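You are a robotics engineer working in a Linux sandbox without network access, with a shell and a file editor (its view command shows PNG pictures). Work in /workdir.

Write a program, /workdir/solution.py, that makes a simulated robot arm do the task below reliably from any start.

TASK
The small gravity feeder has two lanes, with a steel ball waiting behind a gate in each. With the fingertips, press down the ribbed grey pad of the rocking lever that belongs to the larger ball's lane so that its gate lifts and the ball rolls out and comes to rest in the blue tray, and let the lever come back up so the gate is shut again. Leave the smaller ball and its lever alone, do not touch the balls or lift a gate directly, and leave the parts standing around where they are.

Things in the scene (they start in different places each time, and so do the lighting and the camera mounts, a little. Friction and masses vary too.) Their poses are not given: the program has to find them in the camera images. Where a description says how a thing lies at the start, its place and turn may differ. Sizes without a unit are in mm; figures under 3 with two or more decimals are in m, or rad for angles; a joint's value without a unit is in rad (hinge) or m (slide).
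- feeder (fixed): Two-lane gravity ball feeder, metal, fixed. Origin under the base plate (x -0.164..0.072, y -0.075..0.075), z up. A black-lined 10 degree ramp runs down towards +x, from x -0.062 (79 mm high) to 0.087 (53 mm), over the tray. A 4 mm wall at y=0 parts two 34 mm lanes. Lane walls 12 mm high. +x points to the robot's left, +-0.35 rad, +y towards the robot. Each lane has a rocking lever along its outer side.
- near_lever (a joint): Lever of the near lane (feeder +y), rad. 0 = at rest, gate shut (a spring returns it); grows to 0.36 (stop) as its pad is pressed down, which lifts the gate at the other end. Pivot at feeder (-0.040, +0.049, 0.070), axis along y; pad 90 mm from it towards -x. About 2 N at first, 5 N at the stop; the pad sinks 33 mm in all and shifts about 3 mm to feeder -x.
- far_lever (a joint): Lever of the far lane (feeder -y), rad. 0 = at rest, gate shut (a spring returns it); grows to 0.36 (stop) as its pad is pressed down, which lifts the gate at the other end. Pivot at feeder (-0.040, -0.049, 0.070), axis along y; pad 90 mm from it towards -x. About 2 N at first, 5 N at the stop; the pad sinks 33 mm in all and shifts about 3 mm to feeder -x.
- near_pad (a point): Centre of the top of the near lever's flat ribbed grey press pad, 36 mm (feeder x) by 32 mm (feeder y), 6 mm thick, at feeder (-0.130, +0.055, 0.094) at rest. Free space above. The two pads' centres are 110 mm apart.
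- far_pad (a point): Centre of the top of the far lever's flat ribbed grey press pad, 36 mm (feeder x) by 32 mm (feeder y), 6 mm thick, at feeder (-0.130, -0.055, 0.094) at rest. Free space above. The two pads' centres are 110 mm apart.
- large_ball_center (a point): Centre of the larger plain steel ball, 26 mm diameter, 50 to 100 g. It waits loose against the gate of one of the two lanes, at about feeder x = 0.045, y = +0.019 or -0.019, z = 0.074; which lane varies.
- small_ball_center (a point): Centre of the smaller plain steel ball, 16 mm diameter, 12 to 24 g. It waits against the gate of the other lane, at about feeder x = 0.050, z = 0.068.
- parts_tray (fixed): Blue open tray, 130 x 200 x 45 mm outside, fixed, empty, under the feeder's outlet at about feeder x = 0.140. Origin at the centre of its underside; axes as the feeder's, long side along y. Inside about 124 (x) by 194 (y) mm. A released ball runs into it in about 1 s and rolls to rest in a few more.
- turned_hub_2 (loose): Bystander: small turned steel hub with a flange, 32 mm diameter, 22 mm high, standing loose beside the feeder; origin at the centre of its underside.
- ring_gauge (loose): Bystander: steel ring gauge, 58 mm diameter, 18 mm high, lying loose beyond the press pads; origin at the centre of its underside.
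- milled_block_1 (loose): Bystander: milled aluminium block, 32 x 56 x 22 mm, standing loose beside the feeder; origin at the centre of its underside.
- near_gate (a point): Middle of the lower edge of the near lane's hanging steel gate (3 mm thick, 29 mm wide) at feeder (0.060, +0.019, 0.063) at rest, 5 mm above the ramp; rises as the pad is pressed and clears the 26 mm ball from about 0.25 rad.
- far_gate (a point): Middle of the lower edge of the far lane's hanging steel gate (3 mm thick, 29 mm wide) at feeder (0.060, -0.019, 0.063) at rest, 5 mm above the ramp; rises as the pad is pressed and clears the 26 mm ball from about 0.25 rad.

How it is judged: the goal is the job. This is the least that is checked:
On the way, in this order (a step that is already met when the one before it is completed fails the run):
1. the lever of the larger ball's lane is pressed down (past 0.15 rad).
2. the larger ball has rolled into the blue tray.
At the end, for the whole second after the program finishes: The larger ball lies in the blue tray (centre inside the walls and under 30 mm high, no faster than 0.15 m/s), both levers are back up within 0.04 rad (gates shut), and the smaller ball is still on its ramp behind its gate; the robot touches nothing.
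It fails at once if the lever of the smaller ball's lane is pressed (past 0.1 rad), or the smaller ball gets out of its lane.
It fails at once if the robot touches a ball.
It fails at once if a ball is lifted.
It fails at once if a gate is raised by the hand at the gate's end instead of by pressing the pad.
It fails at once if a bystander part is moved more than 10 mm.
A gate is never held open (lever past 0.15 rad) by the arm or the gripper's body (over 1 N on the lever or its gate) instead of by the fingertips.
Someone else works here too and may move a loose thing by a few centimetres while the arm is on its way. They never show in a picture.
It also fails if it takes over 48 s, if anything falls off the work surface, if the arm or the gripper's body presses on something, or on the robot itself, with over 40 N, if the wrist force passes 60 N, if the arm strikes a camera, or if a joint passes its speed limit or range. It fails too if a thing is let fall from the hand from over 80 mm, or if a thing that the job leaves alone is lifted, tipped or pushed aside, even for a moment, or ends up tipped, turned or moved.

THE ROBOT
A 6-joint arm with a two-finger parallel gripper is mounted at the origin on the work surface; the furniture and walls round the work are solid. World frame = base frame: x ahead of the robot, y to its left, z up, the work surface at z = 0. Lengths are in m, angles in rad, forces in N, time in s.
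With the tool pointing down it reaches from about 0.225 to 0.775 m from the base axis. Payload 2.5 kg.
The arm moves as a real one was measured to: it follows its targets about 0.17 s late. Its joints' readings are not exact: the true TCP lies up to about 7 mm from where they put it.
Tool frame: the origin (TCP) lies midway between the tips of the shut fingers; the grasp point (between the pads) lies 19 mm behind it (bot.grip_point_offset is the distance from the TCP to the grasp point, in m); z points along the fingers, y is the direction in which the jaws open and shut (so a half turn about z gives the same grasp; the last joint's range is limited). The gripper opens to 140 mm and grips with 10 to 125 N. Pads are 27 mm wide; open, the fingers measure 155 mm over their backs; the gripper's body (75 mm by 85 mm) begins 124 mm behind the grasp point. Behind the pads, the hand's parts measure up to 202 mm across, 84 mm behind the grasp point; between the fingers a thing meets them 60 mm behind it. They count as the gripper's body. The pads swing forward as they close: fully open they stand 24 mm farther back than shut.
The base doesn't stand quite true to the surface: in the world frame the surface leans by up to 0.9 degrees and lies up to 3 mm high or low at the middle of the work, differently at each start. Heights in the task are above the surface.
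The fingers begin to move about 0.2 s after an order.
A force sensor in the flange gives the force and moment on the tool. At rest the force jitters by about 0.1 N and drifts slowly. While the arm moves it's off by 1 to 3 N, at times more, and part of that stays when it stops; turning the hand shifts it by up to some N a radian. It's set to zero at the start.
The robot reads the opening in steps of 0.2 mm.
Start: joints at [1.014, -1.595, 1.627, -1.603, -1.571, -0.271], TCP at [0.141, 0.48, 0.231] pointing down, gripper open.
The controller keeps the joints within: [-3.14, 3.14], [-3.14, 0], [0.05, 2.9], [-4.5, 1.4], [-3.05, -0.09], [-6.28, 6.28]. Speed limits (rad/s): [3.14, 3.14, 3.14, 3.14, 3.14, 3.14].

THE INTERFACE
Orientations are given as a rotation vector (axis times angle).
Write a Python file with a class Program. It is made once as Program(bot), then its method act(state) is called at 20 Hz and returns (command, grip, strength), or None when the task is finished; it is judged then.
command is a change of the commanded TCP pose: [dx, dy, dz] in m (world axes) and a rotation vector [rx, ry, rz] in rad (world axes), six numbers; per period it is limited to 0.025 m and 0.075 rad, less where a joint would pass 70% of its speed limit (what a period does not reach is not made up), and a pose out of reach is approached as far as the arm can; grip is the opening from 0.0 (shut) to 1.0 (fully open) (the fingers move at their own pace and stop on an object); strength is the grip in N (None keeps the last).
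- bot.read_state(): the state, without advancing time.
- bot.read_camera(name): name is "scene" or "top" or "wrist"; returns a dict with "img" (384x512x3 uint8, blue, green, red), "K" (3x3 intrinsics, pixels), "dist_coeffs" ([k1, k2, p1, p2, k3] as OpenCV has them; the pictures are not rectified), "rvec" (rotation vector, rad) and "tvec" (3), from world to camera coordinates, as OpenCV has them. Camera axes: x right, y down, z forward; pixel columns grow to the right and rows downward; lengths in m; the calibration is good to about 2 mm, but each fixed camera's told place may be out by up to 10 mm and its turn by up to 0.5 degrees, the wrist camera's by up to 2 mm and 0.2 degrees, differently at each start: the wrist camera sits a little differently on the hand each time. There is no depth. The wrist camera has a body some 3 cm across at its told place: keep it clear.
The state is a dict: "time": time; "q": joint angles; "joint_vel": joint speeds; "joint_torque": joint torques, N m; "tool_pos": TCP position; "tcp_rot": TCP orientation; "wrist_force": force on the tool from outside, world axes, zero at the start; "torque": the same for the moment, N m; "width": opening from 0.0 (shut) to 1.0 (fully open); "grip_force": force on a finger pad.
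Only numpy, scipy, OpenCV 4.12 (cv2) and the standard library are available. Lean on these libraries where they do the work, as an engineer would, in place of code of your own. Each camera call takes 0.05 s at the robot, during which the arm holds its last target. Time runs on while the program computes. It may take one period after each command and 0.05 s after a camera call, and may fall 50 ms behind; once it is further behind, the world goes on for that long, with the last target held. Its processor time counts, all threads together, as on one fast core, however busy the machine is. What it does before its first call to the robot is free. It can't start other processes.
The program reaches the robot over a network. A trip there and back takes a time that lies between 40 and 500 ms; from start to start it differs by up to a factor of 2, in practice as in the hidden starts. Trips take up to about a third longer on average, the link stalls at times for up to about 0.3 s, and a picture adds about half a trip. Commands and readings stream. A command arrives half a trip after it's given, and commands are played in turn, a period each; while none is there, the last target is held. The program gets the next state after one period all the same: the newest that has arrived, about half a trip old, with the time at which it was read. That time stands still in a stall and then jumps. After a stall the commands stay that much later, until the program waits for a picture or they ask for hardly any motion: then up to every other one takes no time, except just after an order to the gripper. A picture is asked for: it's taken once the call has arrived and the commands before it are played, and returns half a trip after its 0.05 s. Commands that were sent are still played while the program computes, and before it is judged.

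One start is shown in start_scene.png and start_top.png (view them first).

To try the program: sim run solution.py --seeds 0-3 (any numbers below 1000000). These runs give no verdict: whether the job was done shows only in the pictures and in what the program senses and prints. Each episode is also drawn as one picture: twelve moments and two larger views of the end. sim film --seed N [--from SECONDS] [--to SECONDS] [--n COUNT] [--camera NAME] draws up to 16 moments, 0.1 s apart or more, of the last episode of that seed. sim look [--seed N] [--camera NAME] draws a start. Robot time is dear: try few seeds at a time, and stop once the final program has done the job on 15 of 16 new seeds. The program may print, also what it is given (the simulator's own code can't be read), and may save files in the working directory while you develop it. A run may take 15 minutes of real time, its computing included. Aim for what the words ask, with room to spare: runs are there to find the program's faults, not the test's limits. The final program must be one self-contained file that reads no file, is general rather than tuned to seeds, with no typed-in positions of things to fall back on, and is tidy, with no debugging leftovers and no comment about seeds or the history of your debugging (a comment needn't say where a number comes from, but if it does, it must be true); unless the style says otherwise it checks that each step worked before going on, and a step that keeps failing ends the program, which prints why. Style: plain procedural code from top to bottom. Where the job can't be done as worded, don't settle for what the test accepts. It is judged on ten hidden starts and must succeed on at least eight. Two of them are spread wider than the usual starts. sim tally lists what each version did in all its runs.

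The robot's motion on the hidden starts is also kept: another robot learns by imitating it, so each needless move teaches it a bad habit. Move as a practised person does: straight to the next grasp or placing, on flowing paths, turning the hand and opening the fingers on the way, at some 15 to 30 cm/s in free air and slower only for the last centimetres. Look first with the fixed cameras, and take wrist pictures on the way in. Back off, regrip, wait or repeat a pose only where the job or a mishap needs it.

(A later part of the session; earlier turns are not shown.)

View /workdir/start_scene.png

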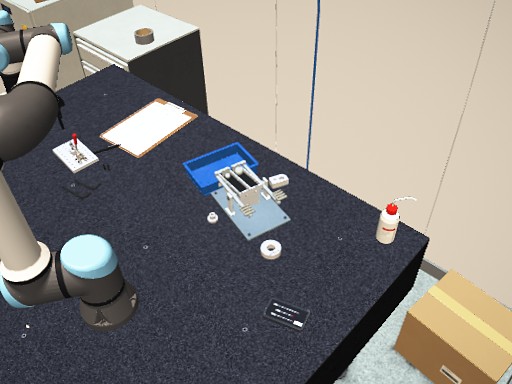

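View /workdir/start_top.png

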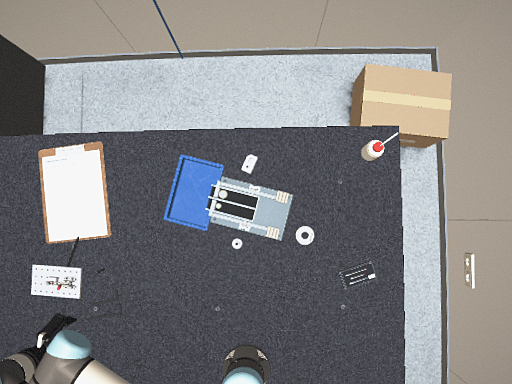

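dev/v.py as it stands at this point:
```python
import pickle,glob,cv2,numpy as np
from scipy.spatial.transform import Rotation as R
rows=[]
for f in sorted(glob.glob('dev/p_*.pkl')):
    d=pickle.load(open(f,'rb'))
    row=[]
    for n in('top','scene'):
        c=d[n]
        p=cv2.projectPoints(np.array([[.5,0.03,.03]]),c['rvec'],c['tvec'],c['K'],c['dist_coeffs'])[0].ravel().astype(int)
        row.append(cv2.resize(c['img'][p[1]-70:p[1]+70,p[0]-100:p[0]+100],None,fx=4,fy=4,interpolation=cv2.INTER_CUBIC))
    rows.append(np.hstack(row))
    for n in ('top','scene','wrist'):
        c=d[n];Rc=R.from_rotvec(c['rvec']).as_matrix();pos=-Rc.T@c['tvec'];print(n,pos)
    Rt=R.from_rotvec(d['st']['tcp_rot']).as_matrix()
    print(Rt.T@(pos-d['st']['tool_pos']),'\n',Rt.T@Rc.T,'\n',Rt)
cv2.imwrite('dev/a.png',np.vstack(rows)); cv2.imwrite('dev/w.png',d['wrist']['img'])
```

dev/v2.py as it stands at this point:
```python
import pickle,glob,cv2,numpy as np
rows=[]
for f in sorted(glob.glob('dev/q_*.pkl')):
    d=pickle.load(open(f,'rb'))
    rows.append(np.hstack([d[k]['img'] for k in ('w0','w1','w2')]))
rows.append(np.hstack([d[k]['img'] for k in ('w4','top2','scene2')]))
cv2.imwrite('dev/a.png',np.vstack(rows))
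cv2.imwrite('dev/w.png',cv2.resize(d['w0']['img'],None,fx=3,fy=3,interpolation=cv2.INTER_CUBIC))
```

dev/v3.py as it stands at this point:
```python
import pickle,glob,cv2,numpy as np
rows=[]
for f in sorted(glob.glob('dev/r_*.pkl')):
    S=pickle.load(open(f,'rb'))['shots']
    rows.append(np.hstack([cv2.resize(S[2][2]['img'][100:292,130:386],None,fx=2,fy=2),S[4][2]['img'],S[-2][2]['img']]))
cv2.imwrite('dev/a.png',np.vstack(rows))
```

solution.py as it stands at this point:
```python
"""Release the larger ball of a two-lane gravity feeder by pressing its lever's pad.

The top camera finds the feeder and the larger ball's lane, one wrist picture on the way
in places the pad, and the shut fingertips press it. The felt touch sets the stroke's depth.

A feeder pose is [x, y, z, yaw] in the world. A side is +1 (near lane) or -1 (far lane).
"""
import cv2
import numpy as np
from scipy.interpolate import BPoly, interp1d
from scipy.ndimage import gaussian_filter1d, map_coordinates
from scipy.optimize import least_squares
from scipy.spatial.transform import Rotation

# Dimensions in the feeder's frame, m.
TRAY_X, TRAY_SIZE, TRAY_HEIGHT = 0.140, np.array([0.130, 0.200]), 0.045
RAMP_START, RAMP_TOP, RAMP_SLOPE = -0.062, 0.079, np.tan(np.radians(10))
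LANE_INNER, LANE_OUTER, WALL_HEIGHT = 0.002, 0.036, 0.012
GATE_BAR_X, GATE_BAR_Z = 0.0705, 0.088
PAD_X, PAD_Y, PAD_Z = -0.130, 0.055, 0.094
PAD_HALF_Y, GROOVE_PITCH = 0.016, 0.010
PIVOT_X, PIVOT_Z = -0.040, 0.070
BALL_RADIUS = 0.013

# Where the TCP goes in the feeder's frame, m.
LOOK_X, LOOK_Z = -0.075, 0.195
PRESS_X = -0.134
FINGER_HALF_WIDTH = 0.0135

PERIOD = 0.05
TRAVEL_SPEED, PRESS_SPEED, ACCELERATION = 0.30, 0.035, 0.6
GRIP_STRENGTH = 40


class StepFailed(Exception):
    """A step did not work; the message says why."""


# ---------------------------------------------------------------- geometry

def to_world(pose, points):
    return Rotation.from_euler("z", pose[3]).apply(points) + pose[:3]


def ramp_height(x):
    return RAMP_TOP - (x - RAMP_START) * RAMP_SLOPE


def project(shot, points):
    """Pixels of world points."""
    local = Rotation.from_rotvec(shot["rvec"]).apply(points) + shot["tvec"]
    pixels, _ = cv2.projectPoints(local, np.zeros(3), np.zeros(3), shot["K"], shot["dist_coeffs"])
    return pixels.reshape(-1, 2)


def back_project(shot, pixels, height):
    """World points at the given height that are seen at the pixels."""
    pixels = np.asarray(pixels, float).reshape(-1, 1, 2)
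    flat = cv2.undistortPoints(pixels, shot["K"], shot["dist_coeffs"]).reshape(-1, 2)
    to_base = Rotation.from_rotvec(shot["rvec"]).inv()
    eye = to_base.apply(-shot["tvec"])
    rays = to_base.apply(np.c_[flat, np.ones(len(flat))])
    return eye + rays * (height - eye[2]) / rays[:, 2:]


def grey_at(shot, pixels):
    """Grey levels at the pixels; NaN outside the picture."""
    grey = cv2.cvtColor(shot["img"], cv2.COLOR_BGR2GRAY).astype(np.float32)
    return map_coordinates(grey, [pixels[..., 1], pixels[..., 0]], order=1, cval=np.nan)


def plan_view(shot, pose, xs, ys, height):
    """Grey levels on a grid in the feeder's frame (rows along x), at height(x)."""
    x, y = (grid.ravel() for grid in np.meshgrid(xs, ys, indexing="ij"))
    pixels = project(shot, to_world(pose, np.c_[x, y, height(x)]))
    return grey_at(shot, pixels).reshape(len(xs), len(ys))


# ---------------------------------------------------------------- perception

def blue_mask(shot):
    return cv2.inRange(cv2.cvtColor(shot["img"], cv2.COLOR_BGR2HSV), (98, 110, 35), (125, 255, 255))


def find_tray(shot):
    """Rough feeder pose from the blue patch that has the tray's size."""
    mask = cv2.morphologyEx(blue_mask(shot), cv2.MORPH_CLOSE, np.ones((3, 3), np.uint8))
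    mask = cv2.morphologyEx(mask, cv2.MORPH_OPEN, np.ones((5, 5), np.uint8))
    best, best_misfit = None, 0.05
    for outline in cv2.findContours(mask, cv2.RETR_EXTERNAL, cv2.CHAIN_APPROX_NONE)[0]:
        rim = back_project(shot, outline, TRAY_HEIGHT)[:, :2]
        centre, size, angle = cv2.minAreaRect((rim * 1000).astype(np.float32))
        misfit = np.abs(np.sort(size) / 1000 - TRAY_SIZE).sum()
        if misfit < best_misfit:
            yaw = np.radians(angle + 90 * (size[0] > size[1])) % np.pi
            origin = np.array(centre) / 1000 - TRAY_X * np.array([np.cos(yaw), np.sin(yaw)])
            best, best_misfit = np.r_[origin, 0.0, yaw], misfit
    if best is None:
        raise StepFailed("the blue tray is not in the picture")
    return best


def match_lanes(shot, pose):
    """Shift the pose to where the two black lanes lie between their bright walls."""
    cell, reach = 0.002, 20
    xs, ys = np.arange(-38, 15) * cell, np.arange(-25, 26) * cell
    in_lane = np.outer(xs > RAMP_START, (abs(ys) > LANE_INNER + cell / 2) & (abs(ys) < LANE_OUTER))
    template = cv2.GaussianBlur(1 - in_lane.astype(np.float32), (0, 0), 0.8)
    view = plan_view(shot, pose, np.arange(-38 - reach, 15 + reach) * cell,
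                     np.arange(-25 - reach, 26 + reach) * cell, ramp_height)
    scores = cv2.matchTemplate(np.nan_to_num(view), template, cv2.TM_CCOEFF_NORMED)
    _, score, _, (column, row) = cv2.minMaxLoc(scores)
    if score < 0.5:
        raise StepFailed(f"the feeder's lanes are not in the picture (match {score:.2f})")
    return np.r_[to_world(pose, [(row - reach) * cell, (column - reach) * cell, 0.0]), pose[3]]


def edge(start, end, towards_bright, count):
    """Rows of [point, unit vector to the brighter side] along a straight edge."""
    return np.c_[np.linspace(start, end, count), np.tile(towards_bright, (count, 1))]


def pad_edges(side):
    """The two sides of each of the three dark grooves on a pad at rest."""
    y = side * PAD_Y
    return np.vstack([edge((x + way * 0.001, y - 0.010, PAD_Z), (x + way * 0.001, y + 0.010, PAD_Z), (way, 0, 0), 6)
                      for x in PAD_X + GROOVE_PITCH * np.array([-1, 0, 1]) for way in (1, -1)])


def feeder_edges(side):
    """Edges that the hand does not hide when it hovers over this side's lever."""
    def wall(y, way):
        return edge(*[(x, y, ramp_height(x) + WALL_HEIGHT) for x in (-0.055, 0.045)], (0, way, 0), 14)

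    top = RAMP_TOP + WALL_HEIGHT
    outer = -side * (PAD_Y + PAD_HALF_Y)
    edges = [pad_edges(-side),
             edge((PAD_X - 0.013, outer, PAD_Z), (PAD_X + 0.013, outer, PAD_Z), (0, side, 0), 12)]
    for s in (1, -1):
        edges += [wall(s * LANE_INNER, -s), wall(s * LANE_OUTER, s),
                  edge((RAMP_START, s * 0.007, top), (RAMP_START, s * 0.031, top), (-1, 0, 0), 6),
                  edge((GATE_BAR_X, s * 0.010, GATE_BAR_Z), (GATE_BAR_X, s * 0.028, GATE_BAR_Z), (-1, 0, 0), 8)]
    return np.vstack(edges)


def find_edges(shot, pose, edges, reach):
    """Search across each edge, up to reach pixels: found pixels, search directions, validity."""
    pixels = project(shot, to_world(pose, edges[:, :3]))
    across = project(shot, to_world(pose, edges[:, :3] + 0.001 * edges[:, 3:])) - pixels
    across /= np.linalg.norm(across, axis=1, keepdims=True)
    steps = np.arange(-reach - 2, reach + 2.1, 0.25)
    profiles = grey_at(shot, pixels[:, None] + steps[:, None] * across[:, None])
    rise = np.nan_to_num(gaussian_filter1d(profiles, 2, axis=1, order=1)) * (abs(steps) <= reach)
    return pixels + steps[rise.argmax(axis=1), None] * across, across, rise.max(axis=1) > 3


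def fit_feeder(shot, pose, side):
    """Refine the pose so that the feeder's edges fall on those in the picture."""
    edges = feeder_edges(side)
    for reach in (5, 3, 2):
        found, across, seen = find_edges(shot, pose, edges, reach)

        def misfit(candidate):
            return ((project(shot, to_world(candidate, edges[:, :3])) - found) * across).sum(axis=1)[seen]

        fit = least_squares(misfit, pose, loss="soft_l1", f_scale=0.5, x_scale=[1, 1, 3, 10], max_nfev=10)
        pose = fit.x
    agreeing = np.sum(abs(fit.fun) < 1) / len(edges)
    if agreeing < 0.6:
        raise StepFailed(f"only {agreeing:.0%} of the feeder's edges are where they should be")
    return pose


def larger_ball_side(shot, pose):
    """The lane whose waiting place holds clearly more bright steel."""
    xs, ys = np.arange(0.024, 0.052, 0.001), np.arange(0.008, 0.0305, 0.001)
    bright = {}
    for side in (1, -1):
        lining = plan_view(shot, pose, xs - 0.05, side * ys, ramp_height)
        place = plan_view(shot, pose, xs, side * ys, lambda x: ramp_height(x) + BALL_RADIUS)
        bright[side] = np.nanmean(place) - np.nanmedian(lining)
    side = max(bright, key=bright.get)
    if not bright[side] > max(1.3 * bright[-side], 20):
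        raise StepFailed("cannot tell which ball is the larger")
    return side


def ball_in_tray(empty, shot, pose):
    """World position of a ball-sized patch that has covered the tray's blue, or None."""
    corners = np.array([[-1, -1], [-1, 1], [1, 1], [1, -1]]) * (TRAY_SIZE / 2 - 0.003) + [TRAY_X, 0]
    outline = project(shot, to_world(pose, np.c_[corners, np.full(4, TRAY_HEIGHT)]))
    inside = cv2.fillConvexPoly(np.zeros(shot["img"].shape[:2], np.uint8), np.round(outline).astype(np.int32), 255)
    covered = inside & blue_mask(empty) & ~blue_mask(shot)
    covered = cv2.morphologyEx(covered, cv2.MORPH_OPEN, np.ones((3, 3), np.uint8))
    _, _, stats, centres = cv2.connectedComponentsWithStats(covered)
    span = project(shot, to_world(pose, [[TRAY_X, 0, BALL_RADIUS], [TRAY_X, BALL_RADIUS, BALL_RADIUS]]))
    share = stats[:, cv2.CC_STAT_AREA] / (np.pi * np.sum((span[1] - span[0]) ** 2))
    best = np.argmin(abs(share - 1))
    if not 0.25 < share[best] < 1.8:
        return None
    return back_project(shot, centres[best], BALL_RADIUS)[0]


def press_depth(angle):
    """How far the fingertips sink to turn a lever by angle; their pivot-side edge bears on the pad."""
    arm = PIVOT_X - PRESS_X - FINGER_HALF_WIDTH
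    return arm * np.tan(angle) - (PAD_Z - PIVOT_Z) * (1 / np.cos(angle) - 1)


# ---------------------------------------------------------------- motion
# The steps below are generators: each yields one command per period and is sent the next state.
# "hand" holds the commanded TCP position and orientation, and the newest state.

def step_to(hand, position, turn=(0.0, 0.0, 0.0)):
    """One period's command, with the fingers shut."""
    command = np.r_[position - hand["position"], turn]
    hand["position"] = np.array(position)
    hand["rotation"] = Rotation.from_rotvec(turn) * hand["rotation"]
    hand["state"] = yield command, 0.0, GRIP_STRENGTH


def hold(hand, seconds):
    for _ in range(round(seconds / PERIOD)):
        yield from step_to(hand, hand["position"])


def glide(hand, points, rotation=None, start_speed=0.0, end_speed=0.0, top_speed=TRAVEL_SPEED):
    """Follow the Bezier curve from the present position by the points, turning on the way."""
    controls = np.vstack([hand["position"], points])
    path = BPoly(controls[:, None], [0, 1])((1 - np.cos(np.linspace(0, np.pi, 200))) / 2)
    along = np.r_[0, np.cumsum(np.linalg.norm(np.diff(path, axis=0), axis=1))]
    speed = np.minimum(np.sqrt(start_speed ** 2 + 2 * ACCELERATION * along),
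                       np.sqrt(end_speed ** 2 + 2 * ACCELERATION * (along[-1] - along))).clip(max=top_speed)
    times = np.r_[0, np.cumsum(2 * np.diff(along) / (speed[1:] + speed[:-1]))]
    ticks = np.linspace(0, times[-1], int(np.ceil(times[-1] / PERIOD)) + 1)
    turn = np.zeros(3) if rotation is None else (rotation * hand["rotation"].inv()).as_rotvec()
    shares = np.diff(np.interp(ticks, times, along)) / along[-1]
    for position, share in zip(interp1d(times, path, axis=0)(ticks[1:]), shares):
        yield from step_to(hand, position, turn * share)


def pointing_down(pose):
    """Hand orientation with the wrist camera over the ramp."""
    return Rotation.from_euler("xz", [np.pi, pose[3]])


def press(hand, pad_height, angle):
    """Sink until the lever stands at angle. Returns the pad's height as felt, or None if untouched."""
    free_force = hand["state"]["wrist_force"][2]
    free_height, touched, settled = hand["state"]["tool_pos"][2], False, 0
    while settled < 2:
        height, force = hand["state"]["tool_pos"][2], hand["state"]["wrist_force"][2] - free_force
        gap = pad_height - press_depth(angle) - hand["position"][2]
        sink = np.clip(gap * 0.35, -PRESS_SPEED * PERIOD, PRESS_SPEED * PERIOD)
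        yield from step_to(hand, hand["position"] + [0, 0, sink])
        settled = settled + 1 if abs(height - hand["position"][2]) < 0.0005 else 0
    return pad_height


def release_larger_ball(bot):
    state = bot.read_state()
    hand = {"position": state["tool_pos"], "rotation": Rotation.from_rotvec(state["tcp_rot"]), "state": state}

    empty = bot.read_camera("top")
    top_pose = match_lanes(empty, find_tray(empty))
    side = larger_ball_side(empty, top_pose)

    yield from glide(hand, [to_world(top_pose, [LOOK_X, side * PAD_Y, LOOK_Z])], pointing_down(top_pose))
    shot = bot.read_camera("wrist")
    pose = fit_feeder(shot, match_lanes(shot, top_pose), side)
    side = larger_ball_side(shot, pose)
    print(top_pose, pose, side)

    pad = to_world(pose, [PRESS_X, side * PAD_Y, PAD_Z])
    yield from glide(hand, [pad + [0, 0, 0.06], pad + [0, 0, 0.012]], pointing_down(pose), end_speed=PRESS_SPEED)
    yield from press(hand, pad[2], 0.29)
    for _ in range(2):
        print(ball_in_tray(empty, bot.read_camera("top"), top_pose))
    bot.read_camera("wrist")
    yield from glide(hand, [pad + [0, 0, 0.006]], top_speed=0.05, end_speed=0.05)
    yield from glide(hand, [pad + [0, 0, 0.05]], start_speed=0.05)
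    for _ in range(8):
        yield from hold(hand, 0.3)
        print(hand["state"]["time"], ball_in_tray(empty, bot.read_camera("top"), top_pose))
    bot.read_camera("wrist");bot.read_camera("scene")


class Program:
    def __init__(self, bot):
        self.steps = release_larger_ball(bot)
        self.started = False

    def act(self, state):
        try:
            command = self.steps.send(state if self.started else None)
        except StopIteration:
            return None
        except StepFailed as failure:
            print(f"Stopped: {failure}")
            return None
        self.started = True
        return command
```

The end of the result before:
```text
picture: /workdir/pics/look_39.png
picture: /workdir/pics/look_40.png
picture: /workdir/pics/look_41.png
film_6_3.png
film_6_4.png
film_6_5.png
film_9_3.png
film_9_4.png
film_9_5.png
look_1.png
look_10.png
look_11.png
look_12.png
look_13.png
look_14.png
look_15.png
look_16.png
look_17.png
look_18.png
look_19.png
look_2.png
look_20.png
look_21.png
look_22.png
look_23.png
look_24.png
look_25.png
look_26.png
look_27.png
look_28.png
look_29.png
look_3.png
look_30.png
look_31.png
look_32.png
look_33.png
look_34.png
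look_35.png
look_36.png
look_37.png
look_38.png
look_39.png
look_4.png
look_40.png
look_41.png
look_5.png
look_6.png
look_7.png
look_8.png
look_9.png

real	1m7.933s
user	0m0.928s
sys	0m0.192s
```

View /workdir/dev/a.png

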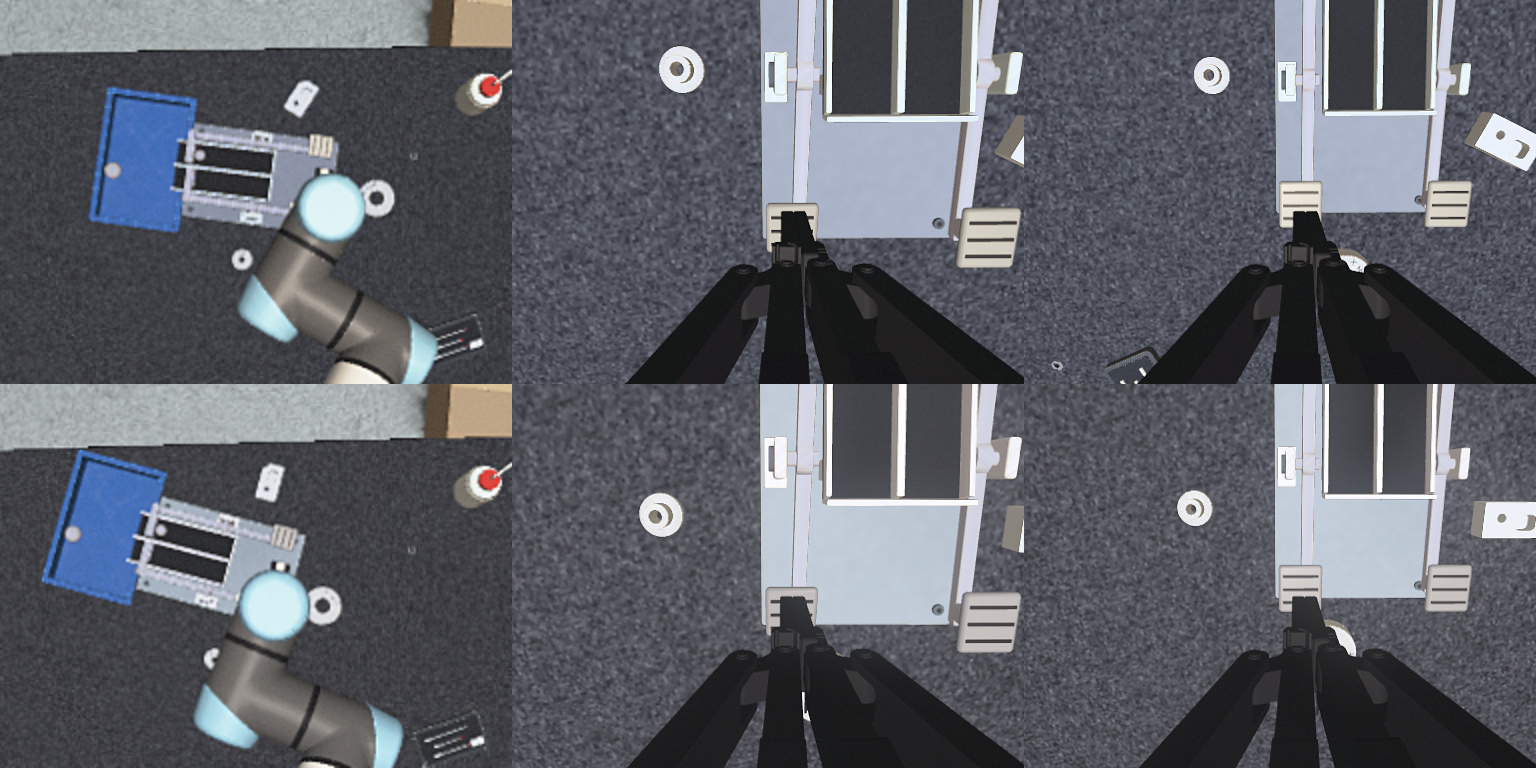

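```bash
cd /workdir; python3 - <<'E'
s=open('solution.py').read()
a=s.index("def press_depth"); b=s.index("# ---------------------------------------------------------------- motion")
s=s[:a]+'''def felt_pad_height(trace, expected):
    """Height at which the upward force stepped up in a descent's (height, force) trace, or None."""
    heights, forces = np.array(list(trace.values())).T
    for i in range(3, len(heights) - 1):
        step = forces[i:i + 2].min() - np.median(forces[max(i - 5, 0):i])
        if heights[i] < expected + 0.008 and step > TOUCH_FORCE:
            # The touch lies between two readings, which are far apart after a stall of the link.
            margin = min(0.001, (heights[i - 1] - heights[i]) / 2)
            return np.clip(expected, heights[i] + margin, heights[i - 1] - margin)
    return None


def lever_followed(trace, pad_height):
    """Whether the pad kept pushing on the rising fingertips until it was nearly at rest."""
    heights, forces = np.array(list(trace.values())).T
    below = np.flatnonzero(heights < pad_height - 0.002)
    clear = heights > pad_height + 0.003
    if not below.size or not clear.any():
        return False
    return forces[below[-3:]].mean() - np.median(forces[clear]) > 0.5


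'''+s[b:]
a=s.index("def press(hand"); b=s.index("class Program")
s=s[:a]+'''def on_stroke(pad, yaw, depth):
    """TCP position at a depth below the pad's rest: the fingertips' leading edge follows the lever's arc."""
    arm, rise = PIVOT_X - PRESS_X - FINGER_HALF_WIDTH, PAD_Z - PIVOT_Z
    shift = np.sqrt(arm ** 2 + rise ** 2 - (rise - max(depth, 0)) ** 2) - arm
    return pad - [shift * np.cos(yaw), shift * np.sin(yaw), depth]


def press(hand, pad, yaw):
    """Press the pad until its gate is wide open. Returns the pad's rest position, its height as felt."""
    hand["trace"] = {}
    pad, touch, waited = pad.copy(), None, 0.0
    while waited < (ROLL_TIME if touch is not None else 2 * ROLL_TIME):
        depth = pad[2] - hand["position"][2]
        remaining = (FULL_DEPTH if touch is not None else UNFELT_DEPTH) - depth
        sink = np.clip(0.5 * remaining, -PRESS_SPEED * PERIOD, PRESS_SPEED * PERIOD)
        yield from step_to(hand, on_stroke(pad, yaw, depth + sink))
        if abs(remaining) < 0.001:
            waited += PERIOD
        if np.linalg.norm(hand["state"]["wrist_force"]) > FORCE_LIMIT:
            yield from glide(hand, [pad + [0, 0, CLEARANCE]])
            raise StepFailed("the fingertips met something that does not give way")
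        if touch is None:
            touch = felt_pad_height(hand["trace"], pad[2])
            if touch is not None:
                pad[2], waited = touch, 0.0
    return pad


def let_up(hand, pad, yaw):
    """Rise slowly enough for the lever to follow, then lift clear of it."""
    hand["trace"] = {}
    depth = pad[2] - hand["position"][2]
    speed = 0.0
    while depth > -0.004:
        speed = min(speed + ACCELERATION * PERIOD, RELEASE_SPEED)
        depth -= speed * PERIOD
        yield from step_to(hand, on_stroke(pad, yaw, depth))
    yield from glide(hand, [pad + [0, 0, CLEARANCE]], start_speed=speed)


def wait_for_ball(bot, hand, empty, pose):
    """The ball's position as soon as it shows in the tray, or None if it does not come."""
    for _ in range(3):
        ball = ball_in_tray(empty, bot.read_camera("top"), pose)
        if ball is not None:
            return ball
        yield from hold(hand, 0.2)
    return None


# ---------------------------------------------------------------- the job

def release_larger_ball(bot):
    state = bot.read_state()
    hand = {"position": state["tool_pos"], "rotation": Rotation.from_rotvec(state["tcp_rot"]),
            "state": state, "trace": {}}

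    # Find the feeder and the larger ball with the top camera.
    empty = bot.read_camera("top")
    top_pose = match_lanes(empty, find_tray(empty))
    side = larger_ball_side(empty, top_pose)

    pose, ball = top_pose, None
    for attempt in range(ATTEMPTS):
        # Come in over that lever and take a close look.
        yield from glide(hand, [to_world(pose, [LOOK_X, side * PAD_Y, LOOK_Z])], pointing_down(pose))
        shot = bot.read_camera("wrist")
        try:
            pose = match_lanes(shot, pose)
            pose = fit_feeder(shot, pose, side)
            seen_side = larger_ball_side(shot, pose)
        except StepFailed as failure:
            print(f"Close look {attempt + 1}: {failure}")
            continue
        if seen_side != side:
            print(f"Close look {attempt + 1}: the larger ball is in the other lane")
            side = seen_side
            continue

        # Curve down onto the pad, hold it down until the ball is in the tray, and let it up.
        pad = to_world(pose, [PRESS_X, side * PAD_Y, PAD_Z])
        yield from glide(hand, [pad + [0, 0, 0.060], pad + [0, 0, 0.014]], pointing_down(pose),
                         end_speed=PRESS_SPEED)
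        pad = yield from press(hand, pad, pose[3])
        ball = yield from wait_for_ball(bot, hand, empty, top_pose)
        yield from let_up(hand, pad, pose[3])
        if ball is not None:
            break
        print(f"Press {attempt + 1}: no ball came into the tray")
    if ball is None:
        raise StepFailed(f"the ball was not released in {ATTEMPTS} attempts")

    # Watch until the ball lies still, and check that the lever came back.
    for _ in range(10):
        before, ball = ball, ball_in_tray(empty, bot.read_camera("top"), top_pose)
        yield from hold(hand, PERIOD)
        if before is not None and ball is not None and np.linalg.norm(ball - before) < 0.003:
            break
        yield from hold(hand, 0.3)
    else:
        raise StepFailed("the ball was not seen to come to rest in the tray")
    if not lever_followed(hand["trace"], pad[2]):
        raise StepFailed("the lever was not felt to come back up")
    print("Done: the larger ball rests in the tray and its gate is shut.")


'''+s[b:]
s=s.replace('''# "hand" holds the commanded TCP position and orientation, and the newest state.''','''# "hand" holds the commanded TCP position and orientation, the newest state, and a trace of
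# (height, upward force) readings by time.''')
s=s.replace('''    hand["state"] = yield command, 0.0, GRIP_STRENGTH
''','''    state = hand["state"] = yield command, 0.0, GRIP_STRENGTH
    hand["trace"][state["time"]] = state["tool_pos"][2], state["wrist_force"][2]
''')
s=s.replace("end_speed=0.0, top_speed=TRAVEL_SPEED)","end_speed=0.0)").replace("clip(max=top_speed)","clip(max=TRAVEL_SPEED)")
a=s.index("# Where the TCP goes");b=s.index("class StepFailed")
s=s[:a]+'''# Where the TCP goes in the feeder's frame, m.
LOOK_X, LOOK_Z = -0.075, 0.195
PRESS_X = -0.134
FINGER_HALF_WIDTH = 0.0135
CLEARANCE = 0.050

# Stroke, m. Pressed at PRESS_X, the gate clears the ball at 0.021 and the lever's stop is at 0.030.
FULL_DEPTH = 0.0265
UNFELT_DEPTH = 0.023  # as long as only the camera has told the pad's height

PERIOD, ROLL_TIME = 0.05, 0.5  # s
TRAVEL_SPEED, PRESS_SPEED, RELEASE_SPEED = 0.29, 0.035, 0.05  # m/s
ACCELERATION = 0.6  # m/s^2
GRIP_STRENGTH, TOUCH_FORCE, FORCE_LIMIT = 40, 1.4, 25  # N
ATTEMPTS = 3


'''+s[b:]
a=s.index("def larger_ball_side");b=s.index("def ball_in_tray")
s=s[:a]+'''def larger_ball_side(shot, pose):
    """The lane with the larger ball, by how much bright steel shows at each waiting place."""
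    xs, ys = np.arange(0.026, 0.052, 0.001), np.arange(0.009, 0.0295, 0.001)
    bright = {}
    for side in (1, -1):
        lining = plan_view(shot, pose, xs - 0.05, side * ys, ramp_height)
        place = plan_view(shot, pose, xs, side * ys, lambda x: ramp_height(x) + BALL_RADIUS)
        bright[side] = np.nanmean(place) - np.nanmedian(lining)
    side = max(bright, key=bright.get)
    DBG.append(bright)
    if not 1.3 * bright[-side] < bright[side] < 8 * bright[-side]:
        raise StepFailed("a larger and a smaller ball are not both seen behind the gates")
    return side


'''+s[b:]
open('dev/dbg.py','w').write(s.replace("    if score < 0.5","    DBG.append(score)\n    if score < 0.5")+"\nDBG=[]\n")
open('solution.py','w').write(s.replace("    DBG.append(bright)\n",""))
E
cat > dev/t3.py <<'E'
from dbg import *
import pickle,glob
np.set_printoptions(precision=3,suppress=True)
c=pickle.load(open(sorted(glob.glob('dev/p_*.pkl'))[0],'rb'))['top'];T=[]
for i in range(2,42):
    im=cv2.imread('pics/look_%d.png'%i);assert im.shape==(384,512,3),im.shape
    s=dict(c,img=im);DBG.clear()
    try:
        p0=find_tray(s);p=match_lanes(s,p0);side=larger_ball_side(s,p);print(i,p,(p-p0)[:2],side,'%.2f'%DBG[0],np.array(list(DBG[1].values())))
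    except StepFailed as e: print(i,e,DBG);continue
    v=np.nan_to_num(plan_view(s,p,np.arange(.11,-.17,-.001),np.arange(.08,-.08,-.001),ramp_height)).astype(np.uint8)
    cv2.circle(v,(80-side*19,15),5,255,-1);T.append(v)
cv2.imwrite('dev/a.png',np.vstack([np.hstack(T[i:i+10]) for i in range(0,len(T)-9,10)]))
for f in sorted(glob.glob('dev/q_*.pkl')):
    d=pickle.load(open(f,'rb'));p=match_lanes(d['top'],find_tray(d['top']));DBG.clear()
    q=fit_feeder(d['w1'],match_lanes(d['w1'],p),1);print(larger_ball_side(d['w1'],q),DBG)
for f in sorted(glob.glob('dev/r_*.pkl')):
    S=pickle.load(open(f,'rb'))['shots'];p=match_lanes(S[0][2],find_tray(S[0][2]));DBG.clear()
    try: larger_ball_side(S[-3][2],p)
    except StepFailed as e: print(e)
    print('after',DBG)
E
python3 dev/t3.py
```

View /workdir/dev/a.png

```text
2 [0.587 0.127 0.    1.207] [ 0.004 -0.006] -1 0.96 [22.864 75.311]
3 [0.518 0.003 0.    1.582] [ 0.012 -0.002] -1 0.96 [ 37.428 111.592]
4 [0.558 0.117 0.    1.43 ] [0. 0.] -1 0.96 [29.08  84.821]
5 [ 0.526 -0.002  0.     1.786] [-0.007 -0.004] 1 0.97 [103.249  36.213]
6 [0.542 0.077 0.    1.286] [ 0.005 -0.004] 1 0.96 [93.81  31.459]
7 [0.541 0.122 0.    1.57 ] [-0.006 -0.002] -1 0.97 [33.323 96.564]
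8 [0.555 0.057 0.    1.493] [-0.006 -0.004] -1 0.97 [29.097 95.662]
9 [ 0.472 -0.02   0.     1.722] [-0.01  -0.003] 1 0.97 [103.69   31.232]
10 [ 0.501 -0.051  0.     1.41 ] [-0.011 -0.002] 1 0.96 [88.474 25.291]
11 [ 0.501 -0.014  0.     1.402] [-0.007 -0.005] -1 0.95 [24.642 96.604]
12 [ 0.528 -0.058  0.     1.51 ] [ 0.01  -0.005] -1 0.95 [21.248 76.639]
13 [ 0.45  -0.177  0.     1.668] [-0.009 -0.007] 1 0.95 [82.513 14.913]
14 [0.563 0.064 0.    1.218] [0. 0.] 1 0.97 [112.177  44.952]
15 [ 0.574 -0.091  0.     1.595] [ 0.01  -0.002] -1 0.95 [28.652 94.879]
16 [ 0.536 -0.164  0.     1.674] [ 0.004 -0.004] -1 0.96 [20.702 96.887]
17 [0.506 0.022 0.    1.761] [-0.007 -0.003] 1 0.96 [92.195 34.051]
18 [0.545 0.2   0.    1.809] [0.006 0.001] -1 0.95 [32.092 91.415]
19 [ 0.556 -0.188  0.     1.419] [-0.006 -0.001] -1 0.96 [ 27.814 106.569]
20 [0.539 0.145 0.    1.323] [-0.01   0.002] 1 0.98 [106.821  39.89 ]
21 [ 0.495 -0.002  0.     1.312] [-0.01   0.001] -1 0.96 [ 39.629 114.544]
22 [0.497 0.043 0.    1.659] [ 0.    -0.004] 1 0.95 [99.015 29.412]
23 [0.572 0.061 0.    1.603] [ 0.008 -0.002] -1 0.95 [24.493 81.193]
24 [ 0.559 -0.071  0.     1.359] [ 0.001 -0.006] -1 0.96 [17.106 75.384]
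25 [ 0.585 -0.181  0.     1.307] [ 0.007 -0.006] 1 0.97 [75.542 18.021]
26 [0.483 0.162 0.    1.725] [0.012 0.004] 1 0.97 [108.298  42.585]
27 [ 0.519 -0.03   0.     1.303] [ 0.003 -0.003] 1 0.96 [86.811 25.855]
28 [0.577 0.045 0.    1.894] [-0.008 -0.009] 1 0.97 [87.646 19.863]
29 [ 0.484 -0.148  0.     1.829] [ 0.001 -0.004] -1 0.95 [20.658 89.902]
30 [0.557 0.017 0.    1.495] [ 0.002 -0.006] 1 0.96 [77.097 17.429]
31 [ 0.515 -0.075  0.     1.796] [ 0.008 -0.006] -1 0.97 [15.497 81.24 ]
32 [0.499 0.049 0.    1.507] [-0.002 -0.004] -1 0.97 [ 34.636 108.327]
33 [0.527 0.067 0.    1.27 ] [ 0.011 -0.004] 1 0.97 [95.148 32.877]
34 [0.531 0.068 0.    1.778] [ 0.003 -0.004] 1 0.97 [98.746 30.299]
35 [0.525 0.066 0.    1.614] [-0.006 -0.002] 1 0.97 [101.045  30.839]
36 [ 0.574 -0.012  0.     1.739] [ 0.009 -0.003] 1 0.96 [85.722 20.568]
37 [ 0.529 -0.021  0.     1.864] [-0.008 -0.002] -1 0.94 [28.111 81.675]
38 [ 0.552 -0.09   0.     1.422] [-0.    -0.002] 1 0.94 [82.515 28.413]
39 [ 0.505 -0.044  0.     1.643] [ 0.    -0.004] 1 0.96 [99.177 27.675]
40 [ 0.504 -0.01   0.     1.836] [ 0.003 -0.003] -1 0.96 [20.035 74.474]
41 [ 0.48  -0.05   0.     1.214] [-0.01   0.002] -1 0.96 [26.854 92.8  ]
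-1 [0.901464581489563, {1: np.float32(26.190659), -1: np.float32(84.03107)}]
1 [0.9087957739830017, {1: np.float32(97.350365), -1: np.float32(30.923714)}]
1 [0.8907585740089417, {1: np.float32(78.201454), -1: np.float32(26.713135)}]
a larger and a smaller ball are not both seen behind the gates
after [{1: np.float32(0.112285614), -1: np.float32(30.797462)}]
a larger and a smaller ball are not both seen behind the gates
after [{1: np.float32(-0.40329742), -1: np.float32(35.867184)}]
```

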